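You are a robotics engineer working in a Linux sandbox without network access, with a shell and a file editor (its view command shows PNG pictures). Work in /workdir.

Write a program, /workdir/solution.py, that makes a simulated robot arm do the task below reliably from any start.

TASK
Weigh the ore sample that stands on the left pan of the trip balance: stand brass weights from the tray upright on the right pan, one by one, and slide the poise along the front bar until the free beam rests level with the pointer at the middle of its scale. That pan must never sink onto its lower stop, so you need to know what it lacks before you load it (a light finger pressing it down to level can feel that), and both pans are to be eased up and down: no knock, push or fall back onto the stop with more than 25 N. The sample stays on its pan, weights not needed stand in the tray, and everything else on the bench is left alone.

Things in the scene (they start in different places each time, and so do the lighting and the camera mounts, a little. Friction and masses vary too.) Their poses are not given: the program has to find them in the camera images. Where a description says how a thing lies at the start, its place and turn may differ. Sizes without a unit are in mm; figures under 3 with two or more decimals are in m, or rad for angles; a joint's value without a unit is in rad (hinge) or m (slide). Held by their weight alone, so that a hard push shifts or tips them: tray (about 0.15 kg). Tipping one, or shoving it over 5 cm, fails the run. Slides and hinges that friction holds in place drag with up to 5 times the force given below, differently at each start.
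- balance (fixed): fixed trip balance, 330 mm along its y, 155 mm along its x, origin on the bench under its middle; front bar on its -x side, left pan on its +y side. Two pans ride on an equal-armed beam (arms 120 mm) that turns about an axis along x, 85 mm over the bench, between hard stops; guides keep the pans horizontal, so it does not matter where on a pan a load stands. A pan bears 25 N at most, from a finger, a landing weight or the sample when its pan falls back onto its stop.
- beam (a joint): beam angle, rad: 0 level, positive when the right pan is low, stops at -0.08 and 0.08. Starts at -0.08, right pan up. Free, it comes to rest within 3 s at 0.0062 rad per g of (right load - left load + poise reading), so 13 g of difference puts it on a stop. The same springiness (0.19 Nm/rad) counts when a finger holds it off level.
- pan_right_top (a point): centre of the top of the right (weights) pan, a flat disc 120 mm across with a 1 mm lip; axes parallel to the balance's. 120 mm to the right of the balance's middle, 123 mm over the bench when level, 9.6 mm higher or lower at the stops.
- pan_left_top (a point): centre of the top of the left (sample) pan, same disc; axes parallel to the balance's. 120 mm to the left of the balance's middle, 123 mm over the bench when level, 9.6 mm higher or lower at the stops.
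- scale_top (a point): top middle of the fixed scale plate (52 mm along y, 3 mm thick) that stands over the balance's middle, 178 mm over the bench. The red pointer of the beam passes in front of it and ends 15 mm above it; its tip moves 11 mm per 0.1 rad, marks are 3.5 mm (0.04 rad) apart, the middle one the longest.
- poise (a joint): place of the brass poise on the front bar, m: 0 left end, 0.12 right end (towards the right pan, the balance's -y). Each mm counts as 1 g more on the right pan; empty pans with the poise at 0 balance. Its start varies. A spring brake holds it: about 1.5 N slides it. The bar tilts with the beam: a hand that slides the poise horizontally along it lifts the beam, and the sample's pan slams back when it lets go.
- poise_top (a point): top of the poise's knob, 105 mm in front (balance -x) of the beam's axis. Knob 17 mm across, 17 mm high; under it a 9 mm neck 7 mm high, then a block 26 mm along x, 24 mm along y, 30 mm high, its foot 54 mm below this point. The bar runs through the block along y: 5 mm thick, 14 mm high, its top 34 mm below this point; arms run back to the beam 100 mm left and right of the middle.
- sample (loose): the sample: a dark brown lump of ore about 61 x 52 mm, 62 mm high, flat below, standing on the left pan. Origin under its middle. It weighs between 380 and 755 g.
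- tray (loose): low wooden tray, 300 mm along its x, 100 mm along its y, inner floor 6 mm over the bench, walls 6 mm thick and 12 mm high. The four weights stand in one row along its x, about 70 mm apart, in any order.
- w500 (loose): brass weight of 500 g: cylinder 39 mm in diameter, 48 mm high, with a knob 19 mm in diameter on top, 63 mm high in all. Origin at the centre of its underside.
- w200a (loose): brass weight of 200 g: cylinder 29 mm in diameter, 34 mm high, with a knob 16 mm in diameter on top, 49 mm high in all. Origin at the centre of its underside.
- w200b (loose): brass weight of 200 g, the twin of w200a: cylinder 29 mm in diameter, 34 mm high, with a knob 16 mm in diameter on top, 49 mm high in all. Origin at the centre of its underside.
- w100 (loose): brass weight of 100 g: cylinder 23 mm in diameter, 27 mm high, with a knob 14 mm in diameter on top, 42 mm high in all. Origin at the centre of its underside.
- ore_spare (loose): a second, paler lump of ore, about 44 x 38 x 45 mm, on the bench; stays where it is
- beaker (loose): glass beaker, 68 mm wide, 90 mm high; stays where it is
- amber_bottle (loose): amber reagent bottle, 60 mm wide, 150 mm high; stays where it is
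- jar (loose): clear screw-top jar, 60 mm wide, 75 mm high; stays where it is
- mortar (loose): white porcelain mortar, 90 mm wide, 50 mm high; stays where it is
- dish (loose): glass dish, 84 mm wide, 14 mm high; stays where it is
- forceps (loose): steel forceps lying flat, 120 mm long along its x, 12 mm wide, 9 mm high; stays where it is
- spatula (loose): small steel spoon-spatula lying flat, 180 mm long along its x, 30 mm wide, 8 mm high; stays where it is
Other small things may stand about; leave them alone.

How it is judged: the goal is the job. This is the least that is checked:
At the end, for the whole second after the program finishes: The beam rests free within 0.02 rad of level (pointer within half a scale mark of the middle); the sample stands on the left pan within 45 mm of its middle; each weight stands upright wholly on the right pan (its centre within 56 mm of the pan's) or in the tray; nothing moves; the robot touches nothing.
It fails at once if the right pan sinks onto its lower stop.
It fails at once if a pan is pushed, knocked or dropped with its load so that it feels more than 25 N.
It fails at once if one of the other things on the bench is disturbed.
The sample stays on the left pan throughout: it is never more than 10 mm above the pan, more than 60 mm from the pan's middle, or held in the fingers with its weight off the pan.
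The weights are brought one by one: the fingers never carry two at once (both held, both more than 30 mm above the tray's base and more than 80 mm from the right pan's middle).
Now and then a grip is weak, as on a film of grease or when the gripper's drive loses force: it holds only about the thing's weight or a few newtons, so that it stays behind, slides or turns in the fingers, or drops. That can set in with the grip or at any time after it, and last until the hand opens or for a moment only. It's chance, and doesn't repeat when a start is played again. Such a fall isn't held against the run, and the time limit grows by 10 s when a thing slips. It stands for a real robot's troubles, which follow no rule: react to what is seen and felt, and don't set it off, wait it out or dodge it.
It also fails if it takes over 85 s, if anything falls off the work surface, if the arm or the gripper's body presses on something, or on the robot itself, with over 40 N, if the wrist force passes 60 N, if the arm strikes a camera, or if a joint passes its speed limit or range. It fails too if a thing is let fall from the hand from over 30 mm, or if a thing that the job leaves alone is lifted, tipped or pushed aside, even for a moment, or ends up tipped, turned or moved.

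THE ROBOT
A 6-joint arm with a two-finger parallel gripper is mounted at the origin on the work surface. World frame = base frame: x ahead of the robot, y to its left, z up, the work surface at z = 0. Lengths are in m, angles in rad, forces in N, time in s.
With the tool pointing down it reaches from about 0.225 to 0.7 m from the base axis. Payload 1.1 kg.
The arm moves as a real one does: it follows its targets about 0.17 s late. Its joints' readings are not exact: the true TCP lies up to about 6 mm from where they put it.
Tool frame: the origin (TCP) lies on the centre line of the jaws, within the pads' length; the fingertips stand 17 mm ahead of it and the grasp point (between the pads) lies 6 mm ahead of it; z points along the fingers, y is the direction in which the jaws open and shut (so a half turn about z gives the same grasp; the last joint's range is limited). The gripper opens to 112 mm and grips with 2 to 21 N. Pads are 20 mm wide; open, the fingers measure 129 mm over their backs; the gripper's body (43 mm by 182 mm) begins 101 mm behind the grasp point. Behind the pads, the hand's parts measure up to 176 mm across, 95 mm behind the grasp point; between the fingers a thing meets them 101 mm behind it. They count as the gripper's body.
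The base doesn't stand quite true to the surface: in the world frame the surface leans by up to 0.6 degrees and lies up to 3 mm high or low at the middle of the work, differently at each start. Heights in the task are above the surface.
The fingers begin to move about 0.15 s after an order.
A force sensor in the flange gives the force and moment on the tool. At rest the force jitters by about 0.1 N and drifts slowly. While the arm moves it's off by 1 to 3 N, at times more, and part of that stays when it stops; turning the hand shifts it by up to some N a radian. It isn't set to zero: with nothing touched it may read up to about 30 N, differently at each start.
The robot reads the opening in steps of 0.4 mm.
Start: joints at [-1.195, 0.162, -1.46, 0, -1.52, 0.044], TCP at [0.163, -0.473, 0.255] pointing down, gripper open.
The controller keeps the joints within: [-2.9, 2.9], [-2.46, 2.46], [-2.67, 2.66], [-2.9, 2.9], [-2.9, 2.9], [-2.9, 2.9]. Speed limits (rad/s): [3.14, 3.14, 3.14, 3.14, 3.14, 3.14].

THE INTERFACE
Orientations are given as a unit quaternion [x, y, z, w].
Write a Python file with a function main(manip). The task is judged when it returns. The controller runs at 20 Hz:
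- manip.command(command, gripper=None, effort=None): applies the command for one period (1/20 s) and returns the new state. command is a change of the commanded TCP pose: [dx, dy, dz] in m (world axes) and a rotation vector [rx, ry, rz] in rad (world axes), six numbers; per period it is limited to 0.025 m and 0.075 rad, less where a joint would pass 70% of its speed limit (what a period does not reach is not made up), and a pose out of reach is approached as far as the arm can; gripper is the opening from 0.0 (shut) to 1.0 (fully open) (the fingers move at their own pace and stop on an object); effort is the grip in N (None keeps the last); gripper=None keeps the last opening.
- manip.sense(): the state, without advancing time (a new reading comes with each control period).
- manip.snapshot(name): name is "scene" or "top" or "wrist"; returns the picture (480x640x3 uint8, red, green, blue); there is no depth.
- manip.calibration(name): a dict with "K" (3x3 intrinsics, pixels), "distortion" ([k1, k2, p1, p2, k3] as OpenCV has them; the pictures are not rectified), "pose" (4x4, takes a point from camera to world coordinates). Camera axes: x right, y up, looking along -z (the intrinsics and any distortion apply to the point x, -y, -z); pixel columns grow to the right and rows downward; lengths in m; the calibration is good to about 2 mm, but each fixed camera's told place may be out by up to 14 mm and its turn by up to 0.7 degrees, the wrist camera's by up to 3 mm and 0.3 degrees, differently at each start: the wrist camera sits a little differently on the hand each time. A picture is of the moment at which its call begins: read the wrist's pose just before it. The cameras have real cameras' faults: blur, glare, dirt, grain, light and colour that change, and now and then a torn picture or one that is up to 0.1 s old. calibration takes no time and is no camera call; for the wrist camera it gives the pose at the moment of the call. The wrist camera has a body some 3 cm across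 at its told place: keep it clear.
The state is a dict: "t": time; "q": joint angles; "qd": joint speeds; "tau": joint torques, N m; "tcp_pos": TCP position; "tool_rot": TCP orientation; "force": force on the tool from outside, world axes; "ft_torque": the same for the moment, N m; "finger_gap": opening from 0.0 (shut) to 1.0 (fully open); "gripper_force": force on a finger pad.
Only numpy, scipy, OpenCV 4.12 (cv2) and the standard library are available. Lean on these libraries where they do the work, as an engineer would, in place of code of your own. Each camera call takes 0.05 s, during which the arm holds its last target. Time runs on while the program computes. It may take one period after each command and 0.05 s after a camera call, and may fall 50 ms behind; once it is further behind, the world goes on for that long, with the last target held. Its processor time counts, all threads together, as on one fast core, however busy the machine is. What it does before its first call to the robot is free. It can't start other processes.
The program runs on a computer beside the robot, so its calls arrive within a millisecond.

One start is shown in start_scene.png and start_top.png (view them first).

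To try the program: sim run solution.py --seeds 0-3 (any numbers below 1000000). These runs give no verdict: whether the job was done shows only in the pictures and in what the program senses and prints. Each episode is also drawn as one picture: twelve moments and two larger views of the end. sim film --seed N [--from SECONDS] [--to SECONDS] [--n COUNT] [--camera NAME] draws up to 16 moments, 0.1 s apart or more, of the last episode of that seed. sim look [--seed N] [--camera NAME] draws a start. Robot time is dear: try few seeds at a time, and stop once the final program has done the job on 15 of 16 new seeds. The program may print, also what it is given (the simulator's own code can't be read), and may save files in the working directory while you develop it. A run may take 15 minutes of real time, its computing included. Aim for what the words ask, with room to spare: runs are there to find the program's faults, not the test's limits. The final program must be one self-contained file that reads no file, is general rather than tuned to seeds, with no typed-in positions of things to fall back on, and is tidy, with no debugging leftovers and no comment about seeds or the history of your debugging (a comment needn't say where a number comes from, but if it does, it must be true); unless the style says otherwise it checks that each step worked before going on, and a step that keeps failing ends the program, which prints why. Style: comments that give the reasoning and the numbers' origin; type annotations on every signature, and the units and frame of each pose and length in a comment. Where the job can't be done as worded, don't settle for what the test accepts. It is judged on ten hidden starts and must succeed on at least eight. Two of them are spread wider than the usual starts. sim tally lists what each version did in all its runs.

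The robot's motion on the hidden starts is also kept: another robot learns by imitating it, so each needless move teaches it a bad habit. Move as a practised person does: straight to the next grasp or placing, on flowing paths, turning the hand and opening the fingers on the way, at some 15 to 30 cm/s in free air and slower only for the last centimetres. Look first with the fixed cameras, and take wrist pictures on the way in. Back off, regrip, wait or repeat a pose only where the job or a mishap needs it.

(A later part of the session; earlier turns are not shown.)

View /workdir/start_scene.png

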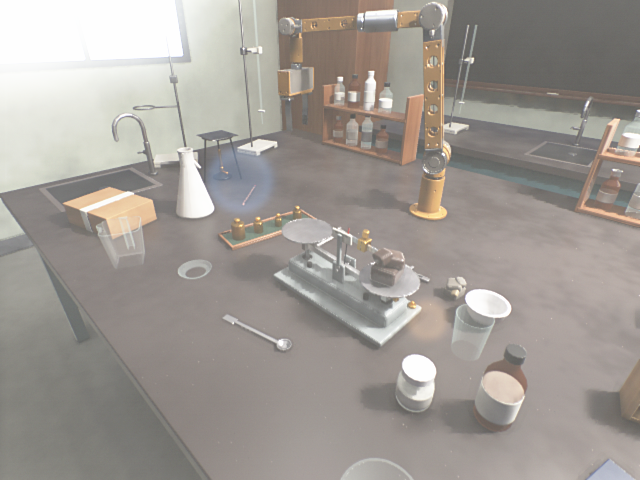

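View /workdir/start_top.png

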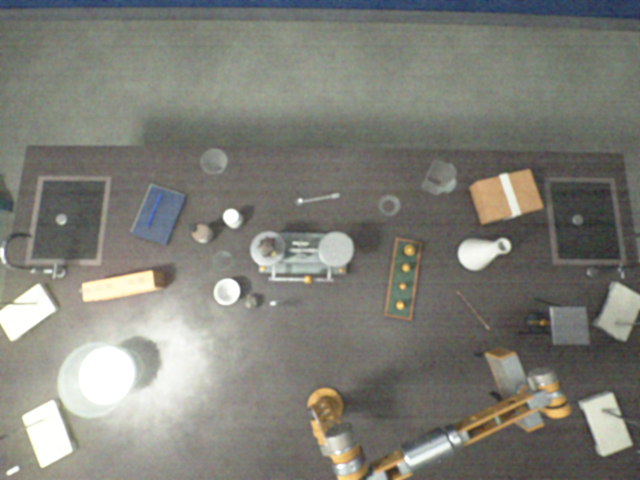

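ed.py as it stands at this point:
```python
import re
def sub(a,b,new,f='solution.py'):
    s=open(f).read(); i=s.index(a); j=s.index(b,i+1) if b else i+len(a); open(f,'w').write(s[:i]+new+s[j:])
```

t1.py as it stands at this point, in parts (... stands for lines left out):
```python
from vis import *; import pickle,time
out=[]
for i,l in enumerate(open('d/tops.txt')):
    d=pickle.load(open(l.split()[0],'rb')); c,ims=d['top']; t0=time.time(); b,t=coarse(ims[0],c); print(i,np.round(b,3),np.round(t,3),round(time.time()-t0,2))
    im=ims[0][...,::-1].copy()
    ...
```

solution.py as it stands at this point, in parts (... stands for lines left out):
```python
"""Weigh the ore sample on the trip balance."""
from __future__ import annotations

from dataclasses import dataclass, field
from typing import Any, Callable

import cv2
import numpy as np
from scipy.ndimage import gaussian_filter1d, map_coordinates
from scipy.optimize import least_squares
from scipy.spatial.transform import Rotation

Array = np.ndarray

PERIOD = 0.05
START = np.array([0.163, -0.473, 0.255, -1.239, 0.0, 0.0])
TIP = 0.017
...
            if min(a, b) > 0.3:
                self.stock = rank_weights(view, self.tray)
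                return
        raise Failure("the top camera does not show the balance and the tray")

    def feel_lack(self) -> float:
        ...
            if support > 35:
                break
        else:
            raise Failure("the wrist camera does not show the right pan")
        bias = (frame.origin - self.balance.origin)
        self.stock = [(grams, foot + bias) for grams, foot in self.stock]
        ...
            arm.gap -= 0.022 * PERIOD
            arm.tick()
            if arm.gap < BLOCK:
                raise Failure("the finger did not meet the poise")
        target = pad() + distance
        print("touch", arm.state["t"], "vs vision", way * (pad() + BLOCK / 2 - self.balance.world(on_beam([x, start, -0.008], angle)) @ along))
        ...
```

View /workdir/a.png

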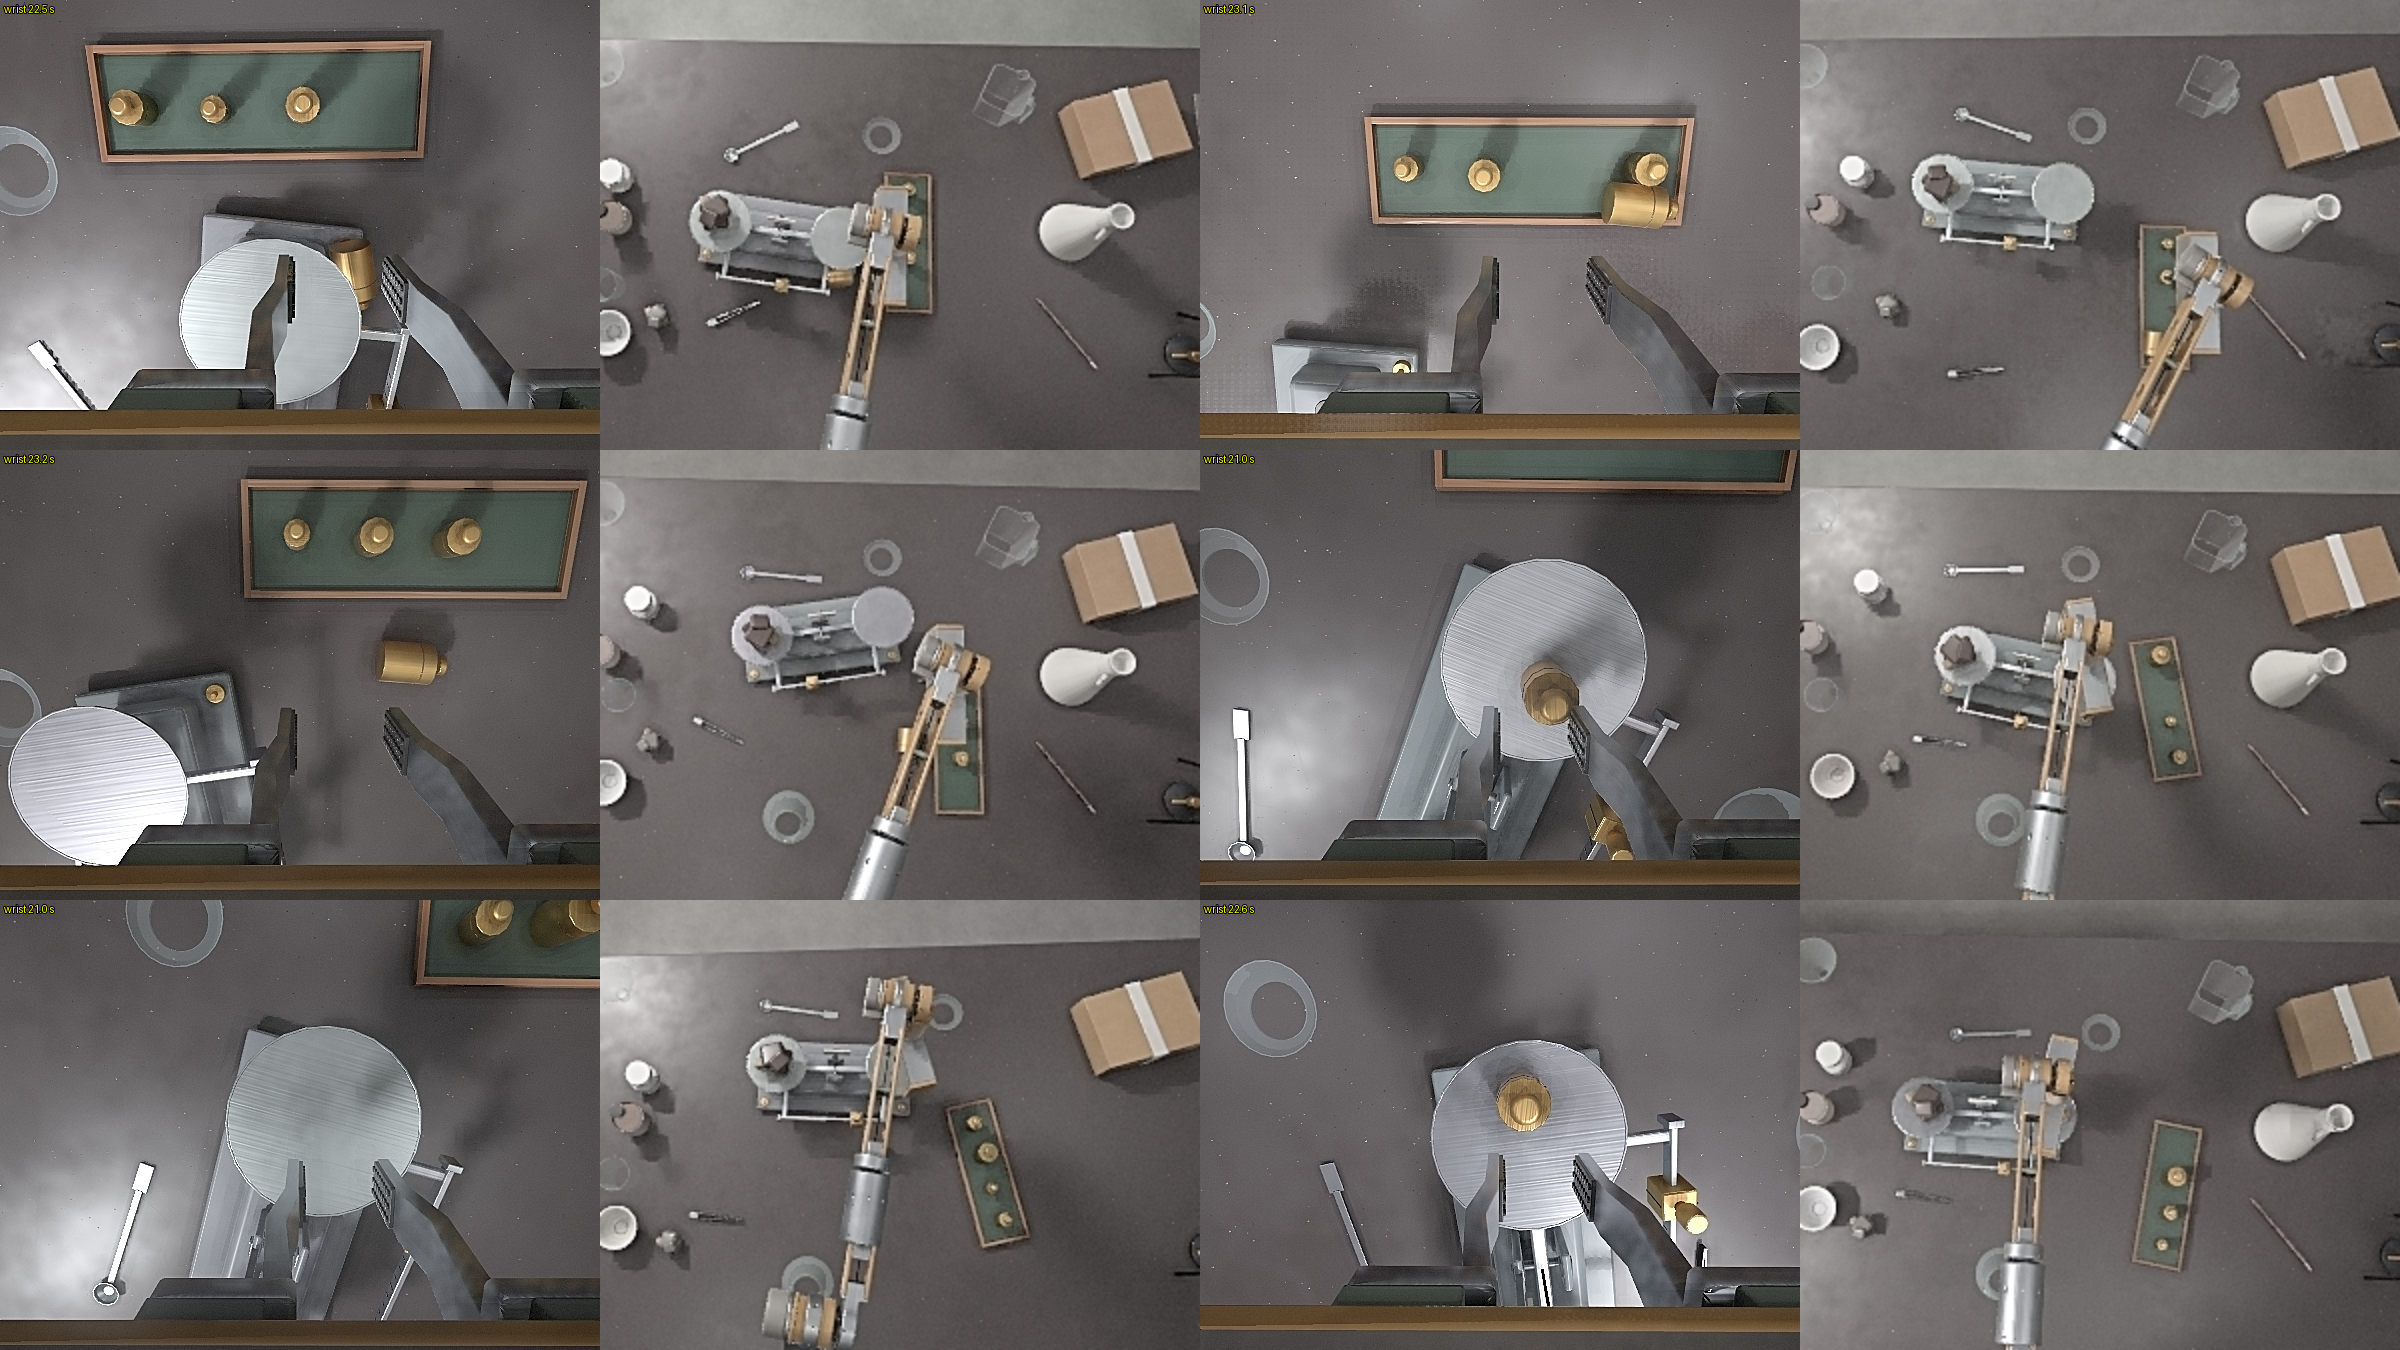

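```bash
cd /workdir; cat > solution.py <<'E'
"""Weigh the ore sample on the trip balance.

1. The top camera finds the balance and the tray; the wrist camera refines them on the way in.
2. The shut fingers press the right pan to level. The pads' force is what that pan lacks.
3. The poise is set first, while the sample still holds the beam firmly on its stop. Whatever the
   poise read before, the weights can then never overload the right pan.
4. The one or two weights needed are stood on the right pan.
5. The wrist camera reads the pointer, and the poise is trimmed if the beam is off level.

Units: m, rad, N, s; masses in g. Frames: "world" is the robot's base frame, "balance" and "tray"
are those of the task (origin on the bench, z up), "beam" is the balance's frame moved up to the
beam's axis and turned with the beam, "tool" has its origin at the TCP and z along the fingers.
A hand pose is [x, y, z, yaw, roll]: the fingertips' middle in the world (m), the heading of the
tool's x axis, and the tilt about that heading (rad); at roll 0 the fingers point straight down.
"""
from __future__ import annotations

from dataclasses import dataclass
from typing import Any, Callable

import cv2
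import numpy as np
from numpy.typing import ArrayLike
from scipy.ndimage import gaussian_filter1d, map_coordinates
from scipy.optimize import least_squares
from scipy.spatial.transform import Rotation

Array = np.ndarray
Feature = Callable[[Array], Array]

# The robot, from its description.
PERIOD = 0.05                # s per command
TIP = 0.017                  # m, fingertips along tool z
PAD_HALF = 0.010             # m, half a pad's width, along tool x
FULL_GAP = 0.112             # m between the open pads
GRIP = 21.0                  # N, the firmest grip
# Hand pose that the controller holds at the start: the start TCP less TIP; yaw is joint 1 - joint 6.
START = np.array([0.163, -0.473, 0.255 - TIP, -1.239, 0.0])

# The balance, from the task unless marked as measured in wrist pictures. Lengths in m.
AXIS_Z = 0.085               # beam's axis over the bench
ARM = 0.120                  # pans' middles, along balance y
PAN_Z = 0.123                # pans' tops over the bench when level
RIM = 0.0613                 # outer radius of a pan's lip (measured)
STOP = -0.08                 # rad, beam angle with the sample's pan on its stop
RAD_PER_G = 0.0062           # free beam's angle per g of difference
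BAR_X = -0.105               # front bar, beam x; its middle is at the axis' height (measured)
BAR_HALF = 0.0025            # half the bar's thickness, along beam x
BLOCK = 0.024                # poise block's length, along beam y
BLOCK_TOP = 0.017            # its top, beam z
POISE_ZERO = 0.060           # beam y of the poise at 0 g; it runs to -POISE_ZERO
M_PER_G = 0.001              # poise travel per g
RED_Z = 0.094                # middle of the pointer's red tip, beam z (measured)
N_PER_G = 0.00981
LEVEL = 0.012                # rad accepted: the task's 0.02 less twice the reading's error

# The tray and its weights, from the task. Lengths in m.
FLOOR = 0.006                # tray's floor over the bench
SLOTS = (-0.105, -0.035, 0.035, 0.105)                   # tray x of the four weights
BODY = {500: (0.0195, 0.048), 200: (0.0145, 0.034), 100: (0.0115, 0.027)}   # g: radius, height
KNOB = 0.015                 # knob's height over the body
# Loads for samples of 380 to 755 g. The 100 g weight comes last: its landing is too light to feel,
# so the first weight has to show at what height the pan is met.
LOADS = {300: (200, 100), 400: (200, 200), 500: (500,), 600: (500, 100), 700: (500, 200)}
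HANG = 0.011                 # a gripped weight's foot below the fingertips, which clear the tray's walls

TOUCH = 0.1                  # N on the pads that counts as contact; they read 0 in free air
CREEP = 0.015                # m/s over the last millimetres before a pan is met
TRIES = 4                    # for any step that may be repeated


class Failure(Exception):
    """A step could not be done; the message says why."""


class Slip(Exception):
    """The grip on a weight has changed."""


# ------------------------------------------------------------------------------------ geometry

@dataclass
class Frame:
    """An upright frame: its origin in the world (m) and its turn about z (rad)."""
    origin: Array
    yaw: float

    def axes(self) -> Array:
        c, s = np.cos(self.yaw), np.sin(self.yaw)
        return np.array([[c, -s, 0], [s, c, 0], [0, 0, 1]])

    def world(self, points: ArrayLike) -> Array:
        return np.asarray(points, float) @ self.axes().T + self.origin

    def local(self, points: ArrayLike) -> Array:
        return (np.asarray(points, float) - self.origin) @ self.axes()


@dataclass
class Weight:
    """A weight and the middle of its underside in the world (m)."""
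    grams: int
    foot: Array

    @property
    def radius(self) -> float:
        return BODY[self.grams][0]

    @property
    def height(self) -> float:
        return BODY[self.grams][1]


def on_beam(points: ArrayLike, angle: float) -> Array:
    """Beam-frame points (m) in the balance's frame, with the beam at `angle` (rad)."""
    c, s = np.cos(angle), np.sin(angle)
    return np.asarray(points, float) @ np.array([[1, 0, 0], [0, c, s], [0, -s, c]]) + [0, 0, AXIS_Z]


def grid(x: ArrayLike, y: ArrayLike, z: ArrayLike) -> Array:
    """All points with these coordinates; a coordinate given as one number adds no array axis."""
    return np.squeeze(np.stack(np.meshgrid(x, y, z, indexing="ij"), -1))


# -------------------------------------------------------------------------------------- vision

@dataclass
class View:
    """An RGB picture and its calibration; `pose` takes camera points to the view's frame (m)."""
    image: Array
    K: Array
    distortion: Array
    pose: Array

    def project(self, points: Array) -> Array:
        """Pixels of points (m). Written out: cv2.projectPoints is too slow for whole grids."""
        x, y, z = np.moveaxis((points - self.pose[:3, 3]) @ self.pose[:3, :3], -1, 0)
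        x, y = -x / z, y / z
        k1, k2, p1, p2, k3 = self.distortion
        r2 = np.minimum(x * x + y * y, 1.5)      # far outside the picture the polynomial folds back
        radial = 1 + r2 * (k1 + r2 * (k2 + r2 * k3))
        u = x * radial + 2 * p1 * x * y + p2 * (r2 + 2 * x * x)
        v = y * radial + 2 * p2 * x * y + p1 * (r2 + 2 * y * y)
        return np.stack([u, v], -1) * np.diag(self.K)[:2] + self.K[:2, 2]

    def sample(self, points: Array) -> Array:
        """The colours seen at a 2-D grid of points (m): a true-to-scale plan of that plane."""
        return cv2.remap(self.image, self.project(points).astype(np.float32), None,
                         cv2.INTER_LINEAR, borderMode=cv2.BORDER_REPLICATE)


# Logarithms and ratios keep these features alike in dim and in bright light; the added grey
# levels keep the grain of dark pixels small.
def lightness(rgb: Array) -> Array:
    return np.log(rgb.mean(-1) + 10)


def red_light(rgb: Array) -> Array:
    return np.log(rgb[..., 0] + 20)


def greenness(rgb: Array) -> Array:
    return (rgb[..., 1] - rgb[..., 0]) / (rgb.mean(-1) + 20)


def yellowness(rgb: Array) -> Array:
    return ((rgb[..., 0] + rgb[..., 1]) / 2 - rgb[..., 2]) / (rgb.mean(-1) + 40)


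def band_pass(image: Array) -> Array:
    """Drop the grain and the broad glare."""
    image = image.astype(np.float32)
    return cv2.GaussianBlur(image, (0, 0), 1) - cv2.GaussianBlur(image, (0, 0), 4)


def sketch_balance(x: Array, y: Array) -> Array:
    """Lightness from above at balance x, y (m): grey base, bright bar, arms and pans, dark ore."""
    shade = 0.5 * ((abs(x) < 0.075) & (abs(y) < 0.165))
    shade[(abs(x - BAR_X) < 0.005) & (abs(y) < 0.108)] = 1
    shade[(abs(abs(y) - 0.1) < 0.005) & (x < 0) & (x > BAR_X)] = 1
    shade[np.hypot(x, abs(y) - ARM) < RIM] = 1
    shade[np.hypot(x, y - ARM) < 0.03] = 0.2
    return shade


def sketch_tray(x: Array, y: Array) -> Array:
    """Greenness from above at tray x, y (m): green felt within wooden walls, brass on it."""
    green = -1.0 * ((abs(x) < 0.15) & (abs(y) < 0.05))
    green[(abs(x) < 0.144) & (abs(y) < 0.044)] = 1
    for slot in SLOTS:
        green[np.hypot(x - slot, y) < 0.015] = -1
    return green


def find_sketch(view: View, height: float, feature: Feature,
                sketch: Callable[[Array, Array], Array]) -> tuple[Frame, float]:
    """Where a sketch best fits the top picture at world z `height` (m), and its correlation."""
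    cell, half = 0.004, 52                       # about a pixel; the template spans 0.42 m
    points = grid(np.arange(0.1, 1.05, cell), np.arange(-0.8, 0.55, cell), height)
    plan = band_pass(feature(view.sample(points)))
    span = cell * np.arange(-half, half + 1)
    energy = np.sqrt(cv2.boxFilter(plan ** 2, -1, (len(span), len(span)), normalize=False))
    energy = energy[half:-half, half:-half]
    fits = []
    for yaw in np.arange(-0.8, 0.81, 0.04):      # the balance's front faces the robot
        local = Frame(np.zeros(3), yaw).local(grid(span, span, 0))
        template = band_pass(sketch(local[..., 0], local[..., 1]))
        match = cv2.matchTemplate(plan, template / np.linalg.norm(template), cv2.TM_CCORR)
        # Half normalised, so that neither stark clutter nor faint stains win.
        _, score, _, (j, i) = cv2.minMaxLoc(match / np.sqrt(energy))
        frame = Frame(points[i + half, j + half] * [1, 1, 0], yaw)
        fits.append((score, frame, match[i, j] / energy[i, j]))
    return max(fits, key=lambda fit: fit[0])[1:]


def rank_weights(view: View, tray: Frame) -> list[Weight]:
    """The tray's weights in the top picture, told apart by the amount of brass seen."""
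    span = np.arange(-0.028, 0.029, 0.002)
    found = []
    for slot in SLOTS:
        points = tray.world(grid(slot + span, span, 0.035))
        rgb = view.sample(points)
        brass = yellowness(rgb) - greenness(rgb)
        brass -= np.percentile(brass, 25)
        blob = brass > 0.5 * np.percentile(brass, 95)
        found.append((brass[blob].sum(), np.r_[points[blob].mean(0)[:2], FLOOR]))
    found.sort(key=lambda item: item[0])
    return [Weight(grams, foot) for grams, (_, foot) in zip((100, 200, 200, 500), found)]


def find_disc(view: View, guess: Array, radius: float, reach: float, feature: Feature = red_light,
              avoid: tuple[Array, ...] = ()) -> tuple[Array, float]:
    """The level bright disc within `reach` of `guess` and away from `avoid` (world, m).

    Returns its middle and a score up to 1: the share of its rim with an edge facing outward.
    """
    cell = 0.001 if radius < 0.03 else 0.002
    rim = int(radius / cell) + 2
    half = rim + int(reach / cell)
    span = cell * np.arange(-half, half + 1)
    points = grid(span, span, 0) + guess
    slope = np.dstack(np.gradient(cv2.GaussianBlur(feature(view.sample(points)), (0, 0), 0.8)))
    slope /= np.linalg.norm(slope, axis=2, keepdims=True) + 0.05     # no edge counts more than 1
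    offsets = grid(np.arange(-rim, rim + 1), np.arange(-rim, rim + 1), 0)[..., :2]
    distance = np.linalg.norm(offsets, axis=2, keepdims=True) + 1e-9
    ring = np.clip(1 - abs(distance - radius / cell), 0, None)
    template = (-offsets / distance * ring / ring.sum()).astype(np.float32)
    scores = cv2.matchTemplate(slope, template, cv2.TM_CCORR)
    middles = points[rim:-rim, rim:-rim]
    for point in avoid:
        scores[np.linalg.norm((middles - point)[..., :2], axis=2) < 0.02] = 0
    _, score, _, (j, i) = cv2.minMaxLoc(scores)
    return middles[i, j], score


def outline(angle: float) -> tuple[Array, Array]:
    """Points on the pans' rims and the bar's top edges, and their outward normals (balance, m)."""
    turn = np.linspace(0, 2 * np.pi, 60, endpoint=False)
    outward = np.c_[np.cos(turn), np.sin(turn), 0 * turn]
    along = np.linspace(-0.09, 0.09, 19)
    points, normals = [], []
    for side in (1, -1):
        lip = on_beam([0, side * ARM, 0], angle) + [0, 0, PAN_Z + 0.001 - AXIS_Z]
        points += [lip + RIM * outward, on_beam(grid(BAR_X + side * BAR_HALF, along, 0.007), angle)]
        normals += [outward, np.tile([side, 0, 0], (len(along), 1))]
    return np.vstack(points), np.vstack(normals)


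def find_pointer(view: View, balance: Frame) -> Array | None:
    """The middle of the pointer's red tip (world, m), seen from above."""
    points = balance.world(grid(np.arange(-0.008, 0.008, 0.0003), np.arange(-0.018, 0.018, 0.0003),
                                AXIS_Z + RED_Z))
    rgb = cv2.GaussianBlur(view.sample(points), (0, 0), 1.5)
    red = rgb[..., 0] - rgb[..., 1]
    red -= np.median(red)
    if red.max() < 8:                            # grey levels; no more than the grain
        return None
    _, labels = cv2.connectedComponents((red > 0.4 * red.max()).astype(np.uint8))
    blob = labels == labels.flat[red.argmax()]
    return np.average(points[blob], axis=0, weights=red[blob])


def fit_balance(view: View, guess: Frame, pointer: Array | None = None) -> tuple[Frame, float, int]:
    """Fit the outline to a wrist picture: the balance's frame, the beam angle (rad), and how many
    outline points lie within a pixel of an edge. Without a `pointer` the beam is on its stop."""
    grey = cv2.GaussianBlur(view.image.mean(2), (0, 0), 1)
    angle = STOP if pointer is None else -guess.local(pointer)[1] / RED_Z
    values = start = np.r_[guess.origin, guess.yaw, angle]
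    slack = np.array([0.01, 0.01, 0.005, 0.04, 1e-5 if pointer is None else 0.1])   # guess's errors
    for reach in (14, 7, 3):                     # pixels searched to each side of the outline
        frame = Frame(values[:3], values[3])
        points, normals = outline(values[4])
        pixels = view.project(frame.world(points))
        across = view.project(frame.world(points + 0.001 * normals)) - pixels
        across /= np.linalg.norm(across, axis=1, keepdims=True)
        probes = pixels[:, None] + np.arange(-reach, reach + 0.1, 0.25)[:, None] * across[:, None]
        profile = map_coordinates(grey, [probes[..., 1], probes[..., 0]], order=1, cval=np.nan)
        fall = np.nan_to_num(-gaussian_filter1d(profile, 3, order=1, mode="nearest"))
        seen = fall.max(1) > 0.6                 # the metal is brighter than what lies round it
        edges = probes[np.arange(len(probes)), fall.argmax(1)]

        def misfit(trial: Array) -> Array:
            """In pixels. The pointer (2 pixels a mm) counts as much as 20 outline points."""
            placed = Frame(trial[:3], trial[3])
            off = ((view.project(placed.world(outline(trial[4])[0])) - edges) * across).sum(1)
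            tip = 0.0 if pointer is None else 2000 * (placed.local(pointer)[1] + RED_Z * trial[4])
            return np.r_[off[seen], np.full(20, tip), (trial - start) / slack]

        fit = least_squares(misfit, values, loss="cauchy", f_scale=reach / 5, x_scale=slack,
                            max_nfev=8)
        values = fit.x
    return Frame(values[:3], values[3]), values[4], int((abs(fit.fun[:seen.sum()]) < 1).sum())


def find_poise(view: View, balance: Frame, angle: float) -> float | None:
    """The poise's beam y (m), from the ends of its block's rear half, which no finger hides."""
    step = 0.00025
    along = np.arange(-0.09, 0.09, step)
    strip = on_beam(grid(BAR_X + np.linspace(0.004, 0.011, 8), along, BLOCK_TOP), angle)
    brass = yellowness(view.sample(balance.world(strip))).mean(0)
    rise = gaussian_filter1d(brass, 4, order=1)
    # About 20 mm of the end that faces the camera show too, and lengthen the block that way.
    _, eye_y, eye_z = balance.local(view.pose[:3, 3]) - [0, 0, AXIS_Z]
    eye_y += angle * eye_z
    shrink = (eye_z - BLOCK_TOP) / (eye_z - BLOCK_TOP + 0.02)
    places = np.arange(-POISE_ZERO - 0.003, POISE_ZERO + 0.003, step)
    right, left = places - BLOCK / 2, places + BLOCK / 2
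    right = np.minimum(right, eye_y + (right - eye_y) * shrink)
    left = np.maximum(left, eye_y + (left - eye_y) * shrink)
    place = places[np.argmax(np.interp(right, along, rise) - np.interp(left, along, rise))]
    contrast = np.median(brass[abs(along - place) < BLOCK / 2]) - np.median(brass)
    return place if contrast > 0.08 else None


def mount_error(view: View) -> Array:
    """How far the wrist camera sits from its told place (tool, m), from a tool-frame view of the
    open fingers, whose front and inner edges are dark against the bench."""
    step = 0.0002
    x, y = np.arange(-0.016, 0.02, step), np.arange(-0.012, 0.018, step)
    shifts = np.arange(-25, 26)                  # steps: 5 mm each way
    score = np.zeros((len(shifts), len(shifts)))
    for side in (1, -1):
        shade = lightness(view.sample(grid(x, side * (FULL_GAP / 2 + y), TIP)))
        ahead, outward = np.gradient(cv2.GaussianBlur(shade, (0, 0), 2.5))
        strength = np.hypot(ahead, outward) + 0.01
        rows, columns = abs(x - PAD_HALF).argmin() + shifts, abs(y).argmin() + side * shifts
        # Counted from the pad's front corner: 5 mm of the front edge, 14 mm of the inner edge.
        score += cv2.blur(ahead / strength, (25, 1))[np.ix_(rows, columns + 27)]
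        score -= cv2.blur(outward / strength, (1, 70))[np.ix_(rows - 50, columns + 3)]
    i, j = np.unravel_index(score.argmax(), score.shape)
    return -step * np.array([shifts[i], shifts[j], 0])


def slid_by(before: View, after: View, weight: Weight) -> float:
    """How far (m) a held weight has slid down between two tool-frame views of its top."""
    span = np.linspace(-1, 1, 31) * weight.radius
    top = grid(span, span, TIP + HANG - weight.height)
    inside = np.hypot(top[..., 0], top[..., 1]) < weight.radius
    then = red_light(before.sample(top))[inside]
    slides = np.arange(0, weight.height - HANG, 0.001)
    alike = [np.corrcoef(then, red_light(after.sample(top + [0, 0, slide]))[inside])[0, 1]
             for slide in slides]
    return slides[np.argmax(np.nan_to_num(alike))]


# -------------------------------------------------------------------------------------- motion

def orientation(pose: Array) -> Rotation:
    """The tool's orientation in the world at a hand pose."""
    return Rotation.from_euler("ZX", [pose[3], pose[4] + np.pi])


def hand_pose(tips: ArrayLike, yaw: float, roll: float = 0.0) -> Array:
    """The hand pose with the fingertips at `tips` (world, m); angles in rad."""
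    return np.r_[tips, yaw, roll]


@dataclass
class Stroke:
    """A change of hand pose that starts and ends at rest. Strokes that overlap in time add up,
    which rounds the corner between them."""
    change: Array
    periods: int
    done: int = 0

    def left(self) -> Array:
        return self.change * (1 + np.cos(np.pi * self.done / self.periods)) / 2

    def advance(self) -> Array:
        before = self.left()
        self.done += 1
        return before - self.left()


class Arm:
    """Moves the hand in flowing strokes, and reads its senses."""

    def __init__(self, manip: Any) -> None:
        self.manip = manip
        self.state = manip.sense()
        self.pose = START.copy()                 # commanded hand pose
        self.strokes: list[Stroke] = []
        self.gap = FULL_GAP                      # m, ordered opening
        self.mount = np.zeros(3)                 # m, tool frame: correction of the camera's place
        self.watch: Callable[[], None] | None = None    # called after each period; may raise

    def tips(self) -> Array:
        """The fingertips' middle as the joints read it (world, m)."""
        return self.state["tcp_pos"] + Rotation.from_quat(self.state["tool_rot"]).apply([0, 0, TIP])

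    def opening(self) -> float:
        """The opening as read (m)."""
        return self.state["finger_gap"] * FULL_GAP

    def pad_force(self) -> float:
        """The force on a pad (N). A load on one finger alone reads half: it is the pads' mean."""
        return self.state["gripper_force"]

    def goal(self) -> Array:
        """The hand pose at which the strokes under way will end."""
        return self.pose + sum(stroke.left() for stroke in self.strokes)

    def tick(self, sink: float = 0.0) -> None:
        """One period of the strokes under way, sinking at `sink` (m/s) besides."""
        pose = self.pose + sum(stroke.advance() for stroke in self.strokes)
        pose[2] -= sink * PERIOD
        self.strokes = [stroke for stroke in self.strokes if stroke.done < stroke.periods]
        old, new = orientation(self.pose), orientation(pose)
        step = pose[:3] - self.pose[:3] - new.apply([0, 0, TIP]) + old.apply([0, 0, TIP])
        self.state = self.manip.command(np.r_[step, (new * old.inv()).as_rotvec()],
                                        float(np.clip(self.gap / FULL_GAP, 0, 1)), GRIP)
        self.pose = pose
        if self.watch:
            self.watch()

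    def wait(self, seconds: float) -> None:
        for _ in range(round(seconds / PERIOD)):
            self.tick()

    def move(self, pose: Array, speed: float = 0.19, share: float = 1.0) -> None:
        """Start a stroke to a hand pose, and return after that `share` of its time.

        `speed` is the mean (m/s); the peak is 1.57 times it, 0.3 m/s by default. The mean turn of
        0.85 rad/s peaks under the controller's 1.5. Short strokes are slower, to stay smooth.
        """
        change = pose - self.goal()
        distance = np.linalg.norm(change[:3])
        seconds = max(distance / speed, np.linalg.norm(change[3:]) / 0.85,
                      0.25 + 1.2 * np.sqrt(distance))
        stroke = Stroke(change, int(np.ceil(seconds / PERIOD)))
        self.strokes.append(stroke)
        while stroke.done < share * stroke.periods:
            self.tick()

    def rise(self, height: float, share: float) -> None:
        """Start a stroke straight up by `height` (m)."""
        self.move(self.goal() + [0, 0, height, 0, 0], share=share)

    def halt(self) -> None:
        """Give up the strokes under way; the arm's own lag brakes it."""
        self.strokes = []

    def look(self, camera: str = "wrist", in_tool: bool = False) -> View:
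        """A view in the world frame or, for things that move with the hand, in the tool frame."""
        state, told = self.manip.sense(), self.manip.calibration(camera)
        tool = np.eye(4)
        tool[:3, :3] = Rotation.from_quat(state["tool_rot"]).as_matrix()
        tool[:3, 3] = state["tcp_pos"]
        pose = np.array(told["pose"], float)
        if camera == "wrist":
            pose[:3, 3] += tool[:3, :3] @ self.mount
        return View(self.manip.snapshot(camera).astype(np.float32), np.array(told["K"]),
                    np.array(told["distortion"]), np.linalg.inv(tool) @ pose if in_tool else pose)


# ------------------------------------------------------------------------------------- the job

class Job:
    """The weighing, step by step. Making one takes the first look at the bench."""

    def __init__(self, manip: Any) -> None:
        self.arm = Arm(manip)
        self.arm.mount = np.median([mount_error(self.arm.look(in_tool=True)) for _ in range(3)], 0)
        self.balance, self.tray, self.stock = self.survey()
        self.loaded: list[Weight] = []           # on the right pan
        self.pan_top = 0.0                       # m, world z at which the fingertips met that pan
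        self.tray_low = 0.0                      # m by which the tray lies lower than assumed
        self.pointer_zero = 0.0                  # rad that the camera reads when the beam is level

    def survey(self) -> tuple[Frame, Frame, list[Weight]]:
        """The balance, the tray and its weights, as the top camera has them (to about 25 mm)."""
        for _ in range(TRIES):
            view = self.arm.look("top")
            balance, balance_fit = find_sketch(view, 0.11, lightness, sketch_balance)
            tray, tray_fit = find_sketch(view, 0.015, greenness, sketch_tray)
            if balance_fit > 0.18 and tray_fit > 0.3:
                return balance, tray, rank_weights(view, tray)
        raise Failure("the top camera does not show the balance and the tray")

    def pan_middle(self) -> Array:
        """The middle of the raised right pan's top (world, m)."""
        return self.balance.world([0, -ARM, PAN_Z - ARM * STOP])

    def approach_pan(self) -> None:
        """Bring the shut fingers over the right pan, and place the balance from there."""
        arm = self.arm
        arm.gap = 0.0
        # Short of the pan's middle, so that the camera, 67 mm ahead of the fingers, is over it.
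        arm.move(hand_pose(self.pan_middle() + self.balance.axes() @ [-0.05, 0, 0.08],
                           self.balance.yaw))
        for _ in range(TRIES):
            arm.wait(0.1)
            view = arm.look()
            middle, _ = find_disc(view, self.pan_middle(), RIM, 0.04)
            guess = Frame(self.balance.origin + middle - self.pan_middle(), self.balance.yaw)
            balance, _, support = fit_balance(view, guess)
            if support > 45:                     # more than two thirds of one rim
                # The top camera's error and the bench's height are much the same at the tray.
                for weight in self.stock:
                    weight.foot = weight.foot + balance.origin - self.balance.origin
                self.balance = balance
                return
        raise Failure("the wrist camera does not show the right pan")

    def feel_lack(self) -> float:
        """Ease the right pan down to level and back; returns what it lacks (g).

        The wrist's force wanders by tens of grams; the force on the pads is steady to a gram.
        """
        arm = self.arm
        spot = self.pan_middle() + self.balance.axes() @ [-0.02, 0, 0]
        arm.move(hand_pose(spot + [0, 0, 0.014], self.balance.yaw), share=0.75)
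        while arm.pad_force() < TOUCH:
            if arm.pose[2] < spot[2] - 0.015:
                raise Failure("the fingers did not meet the right pan")
            arm.tick(CREEP)
        self.pan_top = arm.tips()[2]
        # Level is 9.6 mm down; the arm's lag carries it the last 3 mm.
        while self.pan_top - arm.tips()[2] < 0.0065:
            if arm.pad_force() > 6:              # 12 N in all, and no sample weighs 8 N
                raise Failure("the right pan does not yield")
            arm.tick(CREEP)
        arm.wait(0.35)                           # the beam's damping adds force while it moves
        forces = []
        for _ in range(4):
            arm.tick()
            forces.append(2 * arm.pad_force())
        angle = STOP + (self.pan_top - arm.tips()[2]) / ARM
        while arm.tips()[2] < self.pan_top + 0.001:      # the sample lands at this speed
            arm.tick(-0.02)
        arm.rise(0.015, share=0.1)
        return np.median(forces) / N_PER_G - angle / RAD_PER_G

    def go_to_lookout(self) -> None:
        """Hover in front of the scale, with the camera (20 mm left of the fingers) in line with
        the pointer. It sees both pans and the whole bar there, and the hand faces the poise."""
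        self.arm.move(hand_pose(self.balance.world([-0.1, -0.02, 0.18]), self.balance.yaw))

    def read(self) -> tuple[float, float]:
        """From the lookout: the beam's angle (rad) and the poise's beam y (m)."""
        for _ in range(2 * TRIES):
            self.arm.wait(0.1)
            view = self.arm.look()
            pointer = find_pointer(view, self.balance)
            if pointer is None:
                continue
            balance, angle, support = fit_balance(view, self.balance, pointer)
            poise = find_poise(view, balance, angle)
            if support > 45 and poise is not None:
                self.balance = balance
                return angle - self.pointer_zero, poise
        raise Failure("the wrist camera does not show the pointer and the poise")

    def read_at_rest(self) -> tuple[float, float]:
        """The same once the beam has come to rest: three readings, 0.3 s apart, that agree."""
        readings = [self.read()]
        for _ in range(15):                      # well over the 3 s that the beam may take
            self.arm.wait(0.15)
            readings.append(self.read())
            last = np.array(readings[-3:])
            if len(last) == 3 and np.ptp(last[:, 0]) < 0.003:
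                return last[:, 0].mean(), np.median(last[:, 1])
        raise Failure("the beam does not come to rest")

    def slide_poise(self, start: float, end: float, angle: float) -> None:
        """Push the poise from beam y `start` to `end` (m) with the beam at `angle` (rad).

        One pad pushes the block in front of the bar, at the height of the beam's axis and tilted
        with the bar, so that the push has no moment on the beam. The arm yields by some mm under
        the drag, so the fingers do the last of the way, measured from where the pad met the block.
        """
        arm = self.arm
        way, distance = np.sign(end - start), abs(end - start)
        by_finger = distance if distance < 0.012 else 0.003
        clear, reserve = 0.006, 0.008            # m: pad to block on the way down; spare travel
        x = BAR_X - BAR_HALF - 0.0045 - PAD_HALF         # 4.5 mm off the bar, 6 mm on the block
        depth = -0.008                           # beam z of the fingertips
        along = way * self.balance.axes()[:, 1]  # world direction of the push
        closing = 0.02 * PERIOD                  # m of opening per period: each pad at 10 mm/s

        def beside(y: float, z: float) -> Array:
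            return hand_pose(self.balance.world(on_beam([x, y, z], angle)), self.balance.yaw, angle)

        def pad() -> float:
            return arm.tips() @ along - arm.opening() / 2

        middle = start + way * (by_finger + reserve)
        arm.gap = BLOCK + 2 * (clear + by_finger + reserve)
        arm.move(beside(middle, 0.05), share=0.75)       # just over the knob
        arm.move(beside(middle, depth), 0.07, share=0.9)
        if arm.pad_force() > 2:
            raise Failure("a finger came down on the poise or its bar")
        while arm.pad_force() < TOUCH:
            if arm.gap < BLOCK - 0.004:
                raise Failure("the finger did not meet the poise")
            arm.gap -= closing
            arm.tick()
        target = pad() + distance
        if distance > by_finger:
            travel = target - by_finger - (arm.goal()[:3] @ along - arm.gap / 2)
            arm.move(beside(middle + way * travel, depth), 0.05)
            arm.wait(0.15)
        for _ in range(60):
            left = target - pad()
            if left < 0.0003:                    # a pad's place is read in steps of 0.2 mm
                break
            arm.gap = max(arm.gap - closing, arm.opening() - 2 * left)
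            arm.tick()
        if left > 0.002:
            raise Failure("the poise does not slide")
        for _ in range(8):                       # let go gradually: the arm springs back meanwhile
            arm.gap += 0.0025
            arm.tick()
        arm.rise(0.085, share=0.55)

    def jaw_yaw(self) -> float:
        """Heading (rad) with the jaws along the tray: across it, the hand's body may hit the pan."""
        return self.tray.yaw - np.pi / 2

    def sight(self, weight: Weight) -> bool:
        """Come down over a weight and correct its place; False if it does not stand there."""
        arm = self.arm
        arm.gap = 2 * weight.radius + 0.024      # each finger in the space between two weights
        if np.linalg.norm(arm.goal()[:2] - weight.foot[:2]) > 0.04:
            # High enough to pass over a weight on the pan.
            height = self.pan_top + (0.075 if self.loaded else 0.05)
            arm.move(hand_pose(np.r_[weight.foot[:2], height], self.jaw_yaw()), share=0.75)
        arm.move(hand_pose(weight.foot + [0, 0, 0.11], self.jaw_yaw()))
        for _ in range(TRIES):
            arm.wait(0.1)
            view = arm.look()
            # The flat top of each body is bright against the felt. The size tells them apart.
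            discs = {grams: find_disc(view, weight.foot + [0, 0, height], radius, 0.025)
                     for grams, (radius, height) in BODY.items()}
            grams = max(discs, key=lambda kind: discs[kind][1])
            top, score = discs[grams]
            if score > 0.4:
                weight.foot = np.r_[top[:2], weight.foot[2]]
                if grams == weight.grams:
                    return True
                self.relabel(weight, grams)
                return self.sight(weight)
        return False

    def relabel(self, weight: Weight, grams: int) -> None:
        """A weight of `grams` stands where `weight` was expected: the top camera mixed them up."""
        others = [other for other in self.stock if other.grams == grams and not other.sighted]
        if not others:
            raise Failure(f"the {weight.grams} g weight is not in the tray")
        others[0].foot, weight.foot = weight.foot, others[0].foot
        others[0].sighted = True

    def grip(self, weight: Weight) -> View:
        """Go down round a weight's body and shut on it; returns a tool-frame view of the grip."""
        arm = self.arm
        arm.gap = 2 * weight.radius + 0.024
        arm.move(hand_pose(weight.foot + [0, 0, HANG], self.jaw_yaw()), 0.11, share=0.9)
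        arm.wait(0.1)
        arm.gap = 0.0
        for _ in range(20):
            arm.tick()
            if arm.pad_force() > GRIP / 4 and abs(arm.opening() - 2 * weight.radius) < 0.002:
                return arm.look(in_tool=True)
        raise Failure(f"the fingers did not shut on the {weight.grams} g weight")

    def free_spot(self, weight: Weight, alone: bool) -> Array:
        """Where on the right pan to stand a weight (world, m), leaving room for the fingers."""
        pan = Frame(np.r_[self.pan_middle()[:2], self.pan_top], self.jaw_yaw())
        if not self.loaded:                      # the first of two goes to the side far from the tray
            return pan.world([0 if alone else -0.024, 0, 0])
        span = np.arange(-0.046, 0.047, 0.002)
        spots = grid(span, span, 0).reshape(-1, 3)
        spots = spots[np.linalg.norm(spots, axis=1) < 0.056 - weight.radius]
        # The weight and the fingers, opened 8 mm off it and 9 mm thick, fill this half-rectangle.
        footprint = [weight.radius, weight.radius + 0.017]
        other = self.loaded[0]
        apart = np.maximum(abs(spots - pan.local(other.foot))[:, :2] - footprint, 0)
        room = np.minimum(np.linalg.norm(apart, axis=1) - other.radius, 0.014)
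        return pan.world(spots[np.argmax(room - 0.1 * np.linalg.norm(spots, axis=1))])

    def carry(self, weight: Weight, spot: Array, gripped: View) -> None:
        """Stand the held weight on `spot` (world, m). Raises Slip if the grip fails on the way."""
        arm = self.arm
        held = arm.opening()
        by_knob = held < 2 * weight.radius - 0.004
        hang = (weight.height + KNOB / 2 if by_knob else HANG) + self.tray_low

        def watch() -> None:
            # A weak grip is renewed while the weight still stands; in the air it is carried on.
            standing = arm.pose[2] < weight.foot[2] + HANG + 0.015
            if arm.opening() < held - 0.003 or (standing and arm.pad_force() < 0.7 * GRIP):
                raise Slip

        arm.watch = watch
        in_the_way = any((spot - other.foot) @ (spot - weight.foot) > 0 for other in self.loaded)
        cruise = spot[2] + hang + (0.09 if in_the_way else 0.03)
        arm.move(hand_pose(np.r_[arm.goal()[:2], cruise], self.jaw_yaw()), share=0.7)
        arm.move(hand_pose(np.r_[spot[:2], cruise], self.jaw_yaw()), share=0.8)
        if not by_knob:
            hang += slid_by(gripped, arm.look(in_tool=True), weight)
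        landing = spot[2] + hang
        arm.move(hand_pose(np.r_[spot[:2], landing + 0.013], self.jaw_yaw()), share=0.75)

        # The tray's height is known to some mm, so the landing is felt: 1.4 N is four times the
        # wrist's noise at this speed. The 100 g weight, too light for that, is the last to come:
        # the beam then yields to it, and it is lowered 6 mm, two thirds of the way to level.
        lowest = landing - (0.006 if weight.grams == 100 else 0.012)
        forces, felt = [], False
        while arm.goal()[2] > lowest and not felt:
            arm.tick(CREEP)
            forces.append(arm.state["force"][2])
            felt = len(forces) > 6 and np.mean(forces[-2:]) - np.median(forces[-14:-2]) > 1.4
        arm.watch = None
        if felt:
            if hang < HANG + self.tray_low + 0.002:      # it has not slid, so this tells of the tray
                self.tray_low += arm.tips()[2] - landing
            arm.tick(-0.04)                      # take back 2 mm of lag, or the sample is lifted
        arm.wait(0.1)
        arm.gap = 2 * weight.radius + 0.016
        for _ in range(12):
            arm.tick()
            if arm.opening() > arm.gap - 0.004:
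                break
        arm.rise(0.07, share=0.7)

    def search(self, weight: Weight) -> bool:
        """Find a weight that fell from the hand; True if it stands on the right pan."""
        arm = self.arm
        lost = np.r_[arm.tips()[:2], weight.foot[2]]
        others = tuple(other.foot for other in self.stock + self.loaded)
        shoulder = np.array([0, 0, weight.height])
        arm.gap = FULL_GAP
        # The camera, not the fingers, goes over the place.
        eye = Frame(lost, self.jaw_yaw()).world([-0.05, 0, 0])
        arm.move(hand_pose(np.r_[arm.goal()[:2], self.pan_top + 0.085], self.jaw_yaw()), share=0.7)
        arm.move(hand_pose(np.r_[eye[:2], self.pan_top + 0.085], self.jaw_yaw()))
        for _ in range(TRIES):
            arm.wait(0.3)
            view = arm.look()
            top, score = find_disc(view, self.pan_middle() + shoulder, weight.radius, 0.05,
                                   yellowness, others)
            if score > 0.35 and np.linalg.norm((top - self.pan_middle())[:2]) < 0.052:
                weight.foot = top - shoulder
                return True
            top, score = find_disc(view, lost + shoulder, weight.radius, 0.12, red_light, others)
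            if score > 0.55:
                in_tray = np.all(abs(self.tray.local(top)[:2]) < [0.15, 0.05])
                weight.foot = np.r_[top[:2], self.balance.origin[2] + FLOOR * in_tray]
                return False
        raise Failure(f"the {weight.grams} g weight fell, and is not to be seen standing upright")

    def bring(self, grams: int, alone: bool) -> None:
        """Stand the nearest weight of `grams` on the right pan, dealing with a weak grip."""
        arm = self.arm
        weight = min((other for other in self.stock if other.grams == grams),
                     key=lambda other: np.linalg.norm(other.foot - self.pan_middle()))
        self.stock = [other for other in self.stock if other is not weight]
        spot = self.free_spot(weight, alone)
        if not self.sight(weight):
            raise Failure(f"the wrist camera does not show the {grams} g weight")
        gripped = self.grip(weight)
        for _ in range(TRIES):
            try:
                self.carry(weight, spot, gripped)
                weight.foot = spot
                break
            except Slip:
                arm.watch = None
                arm.halt()
            if arm.opening() > 2 * weight.radius - 0.003 and arm.pose[2] < weight.foot[2] + 0.04:
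                print(f"The grip on the {grams} g weight is weak: gripping anew.")
                gripped = self.grip(weight)
                continue
            arm.wait(0.3)                        # the fingers shut on the knob, or on nothing
            if arm.opening() > 0.01 and arm.pad_force() > 0.7 * GRIP:
                print(f"The {grams} g weight slid, and is now held by its knob.")
                continue
            print(f"The {grams} g weight left the fingers: looking for it.")
            stayed = arm.pose[2] < self.pan_top and self.sight(weight)
            if not stayed and self.search(weight):
                break
            if not stayed and not self.sight(weight):
                raise Failure(f"the {grams} g weight fell where it cannot be picked up")
            gripped = self.grip(weight)
        else:
            raise Failure(f"the {grams} g weight keeps slipping")
        self.loaded.append(weight)

    def run(self) -> None:
        self.approach_pan()
        lack = self.feel_lack()
        self.arm.gap = 0.05                      # the fingers open on the way to the poise
        self.go_to_lookout()
        # The beam is on its stop, so this reading shows the error that the bench's lean and the
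        # camera's tilt give every reading.
        readings = np.mean([self.read() for _ in range(2)], axis=0)
        self.pointer_zero, poise = readings[0] - STOP, readings[1]
        mass = lack + (POISE_ZERO - poise) / M_PER_G
        if not 360 < mass < 775 or abs(self.pointer_zero) > 0.03:
            raise Failure(f"the readings make no sense: {mass:.0f} g, beam at {readings[0]:.3f} rad")
        load = int(100 * round((mass - 60) / 100))       # leaves 10 to 110 g for the poise
        print(f"The sample feels like {mass:.1f} g: {load} g of weights, the rest on the poise.")
        setting = POISE_ZERO - (mass - load) * M_PER_G
        if abs(setting - poise) > M_PER_G:
            self.slide_poise(poise, setting, STOP)
        for grams in LOADS[load]:
            self.bring(grams, alone=len(LOADS[load]) == 1)

        for trims in range(TRIES + 1):
            self.go_to_lookout()
            angle, poise = self.read_at_rest()
            if abs(angle) < LEVEL:
                print(f"Level within {angle:+.4f} rad: the sample weighs "
                      f"{load + (POISE_ZERO - poise) / M_PER_G - angle / RAD_PER_G:.1f} g.")
                return
            # With the beam on its stop this adds 13 g, which cannot take it past level.
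            setting = poise + angle / RAD_PER_G * M_PER_G
            if trims == TRIES or abs(setting) > POISE_ZERO:
                raise Failure(f"the poise does not level the beam, which rests at {angle:+.3f} rad")
            print(f"The beam rests at {angle:+.4f} rad: trimming the poise.")
            self.slide_poise(poise, setting, angle)


def main(manip: Any) -> None:
    try:
        Job(manip).run()
    except Failure as failure:
        print(f"Stopped: {failure}.")
E
python3 - <<'E'
from ed import sub
sub('''    foot: Array

''',None,'''    foot: Array
    sighted: bool = False                        # its size was seen from close by

''')
E
cat > t5.py <<'E'
import pickle,numpy as np,time
from solution import *
np.set_printoptions(precision=3,suppress=True,linewidth=170)
V=lambda im,c,T=np.eye(4):View(im.astype(np.float32),c['K'],c['distortion'],np.linalg.inv(T)@c['pose'])
for i,l in enumerate(open('d/tops.txt')):
    d=pickle.load(open(l.split()[0],'rb')); c,ims=d['top']; o=[]
    v=V(ims[0],c); b,f=find_sketch(v,.11,lightness,sketch_balance); t,g=find_sketch(v,.015,greenness,sketch_tray)
    for im in ims:
        o.append([w.grams for w in sorted(rank_weights(V(im,c),t),key=lambda w:-w.foot[0])])
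    print(i,b.origin[:2],round(b.yaw,2),round(f,2),round(g,2),o[0],o[0]==o[1]==o[2])
def T(s):
    M=np.eye(4);M[:3,:3]=Rotation.from_quat(s['tool_rot']).as_matrix();M[:3,3]=s['tcp_pos'];return M
for sd in range(12):
    l,p=pickle.load(open(f'd/s{sd}.pkl','rb')); P=[x for x in p if x[3]['gripper_force']>5]
    for k in range(0,len(P)-2,3):
        g={39:500,29:200,22:100}.get(round(P[k][3]['finger_gap']*112)); vs=[V(x[1],x[2],T(x[3])) for x in P[k:k+3]]
        t0=time.time();print(sd,g,[slid_by(vs[0],v,Weight(g,0)) for v in vs[1:]],round(time.time()-t0,3))
E
python3 t5.py
```

```text
0 [0.544 0.112] -0.24 0.61 0.77 [500, 200, 100, 200] True
1 [0.668 0.032] 0.2 0.54 0.8 [200, 200, 100, 500] True
2 [ 0.644 -0.048] -0.16 0.34 0.74 [100, 500, 200, 200] True
3 [ 0.624 -0.048] 0.04 0.41 0.77 [500, 200, 200, 100] True
4 [ 0.584 -0.04 ] -0.2 0.41 0.75 [500, 200, 200, 100] True
5 [0.632 0.116] -0.08 0.56 0.77 [200, 200, 500, 100] True
6 [0.596 0.08 ] -0.04 0.47 0.77 [200, 200, 100, 500] True
7 [0.676 0.008] -0.12 0.36 0.78 [500, 200, 100, 200] True
8 [ 0.624 -0.012] 0.12 0.52 0.79 [100, 200, 500, 200] True
9 [0.56 0.1 ] 0.12 0.57 0.69 [200, 200, 500, 100] True
10 [0.672 0.   ] -0.16 0.41 0.74 [200, 100, 500, 200] True
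11 [ 0.624 -0.052] -0.2 0.34 0.74 [200, 500, 200, 100] True
12 [0.536 0.052] -0.16 0.61 0.78 [200, 100, 200, 500] True
13 [0.628 0.024] -0.12 0.56 0.7 [100, 200, 500, 200] True
14 [ 0.624 -0.02 ] 0.16 0.57 0.81 [100, 200, 200, 500] True
15 [ 0.552 -0.012] -0.2 0.61 0.78 [500, 200, 100, 200] True
16 [ 0.672 -0.056] -0.08 0.48 0.74 [200, 500, 100, 200] True
17 [0.552 0.072] -0.08 0.49 0.76 [200, 500, 200, 100] True
18 [0.572 0.144] -0.2 0.54 0.71 [200, 100, 500, 200] True
19 [0.616 0.016] -0.2 0.57 0.74 [100, 200, 200, 500] True
20 [ 0.552 -0.056] 0.0 0.61 0.75 [100, 200, 500, 200] True
21 [0.628 0.14 ] -0.2 0.5 0.75 [100, 200, 200, 500] True
22 [0.576 0.068] 0.04 0.42 0.75 [500, 200, 200, 100] True
23 [0.652 0.064] -0.2 0.49 0.79 [200, 500, 100, 200] True
24 [0.628 0.092] 0.0 0.53 0.75 [200, 100, 200, 500] True
25 [0.616 0.072] -0.04 0.53 0.75 [200, 100, 500, 200] True
26 [0.54  0.132] 0.08 0.6 0.78 [200, 500, 100, 200] True
27 [ 0.564 -0.048] -0.08 0.54 0.76 [200, 100, 200, 500] True
28 [0.648 0.08 ] -0.16 0.48 0.76 [200, 100, 500, 200] True
29 [ 0.544 -0.024] -0.08 0.61 0.77 [200, 500, 200, 100] True
0 500 [np.float64(0.0), np.float64(0.0)] 0.026
0 100 [np.float64(0.0), np.float64(0.0)] 0.01
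1 500 [np.float64(0.0), np.float64(0.0)] 0.02
2 200 [np.float64(0.0), np.float64(0.0)] 0.013
2 200 [np.float64(0.0), np.float64(0.001)] 0.013
3 500 [np.float64(0.0), np.float64(0.0)] 0.02
4 500 [np.float64(0.0), np.float64(0.0)] 0.02
4 100 [np.float64(0.0), np.float64(0.0)] 0.009
5 500 [np.float64(0.0), np.float64(0.0)] 0.021
5 100 [np.float64(0.0), np.float64(0.0)] 0.009
6 500 [np.float64(0.0), np.float64(0.0)] 0.02
8 200 [np.float64(0.0), np.float64(0.0)] 0.014
9 500 [np.float64(0.0), np.float64(0.0)] 0.021
10 200 [np.float64(0.0), np.float64(0.0)] 0.013
10 200 [np.float64(0.0), np.float64(0.0)] 0.013
11 500 [np.float64(0.001), np.float64(0.0)] 0.02
```

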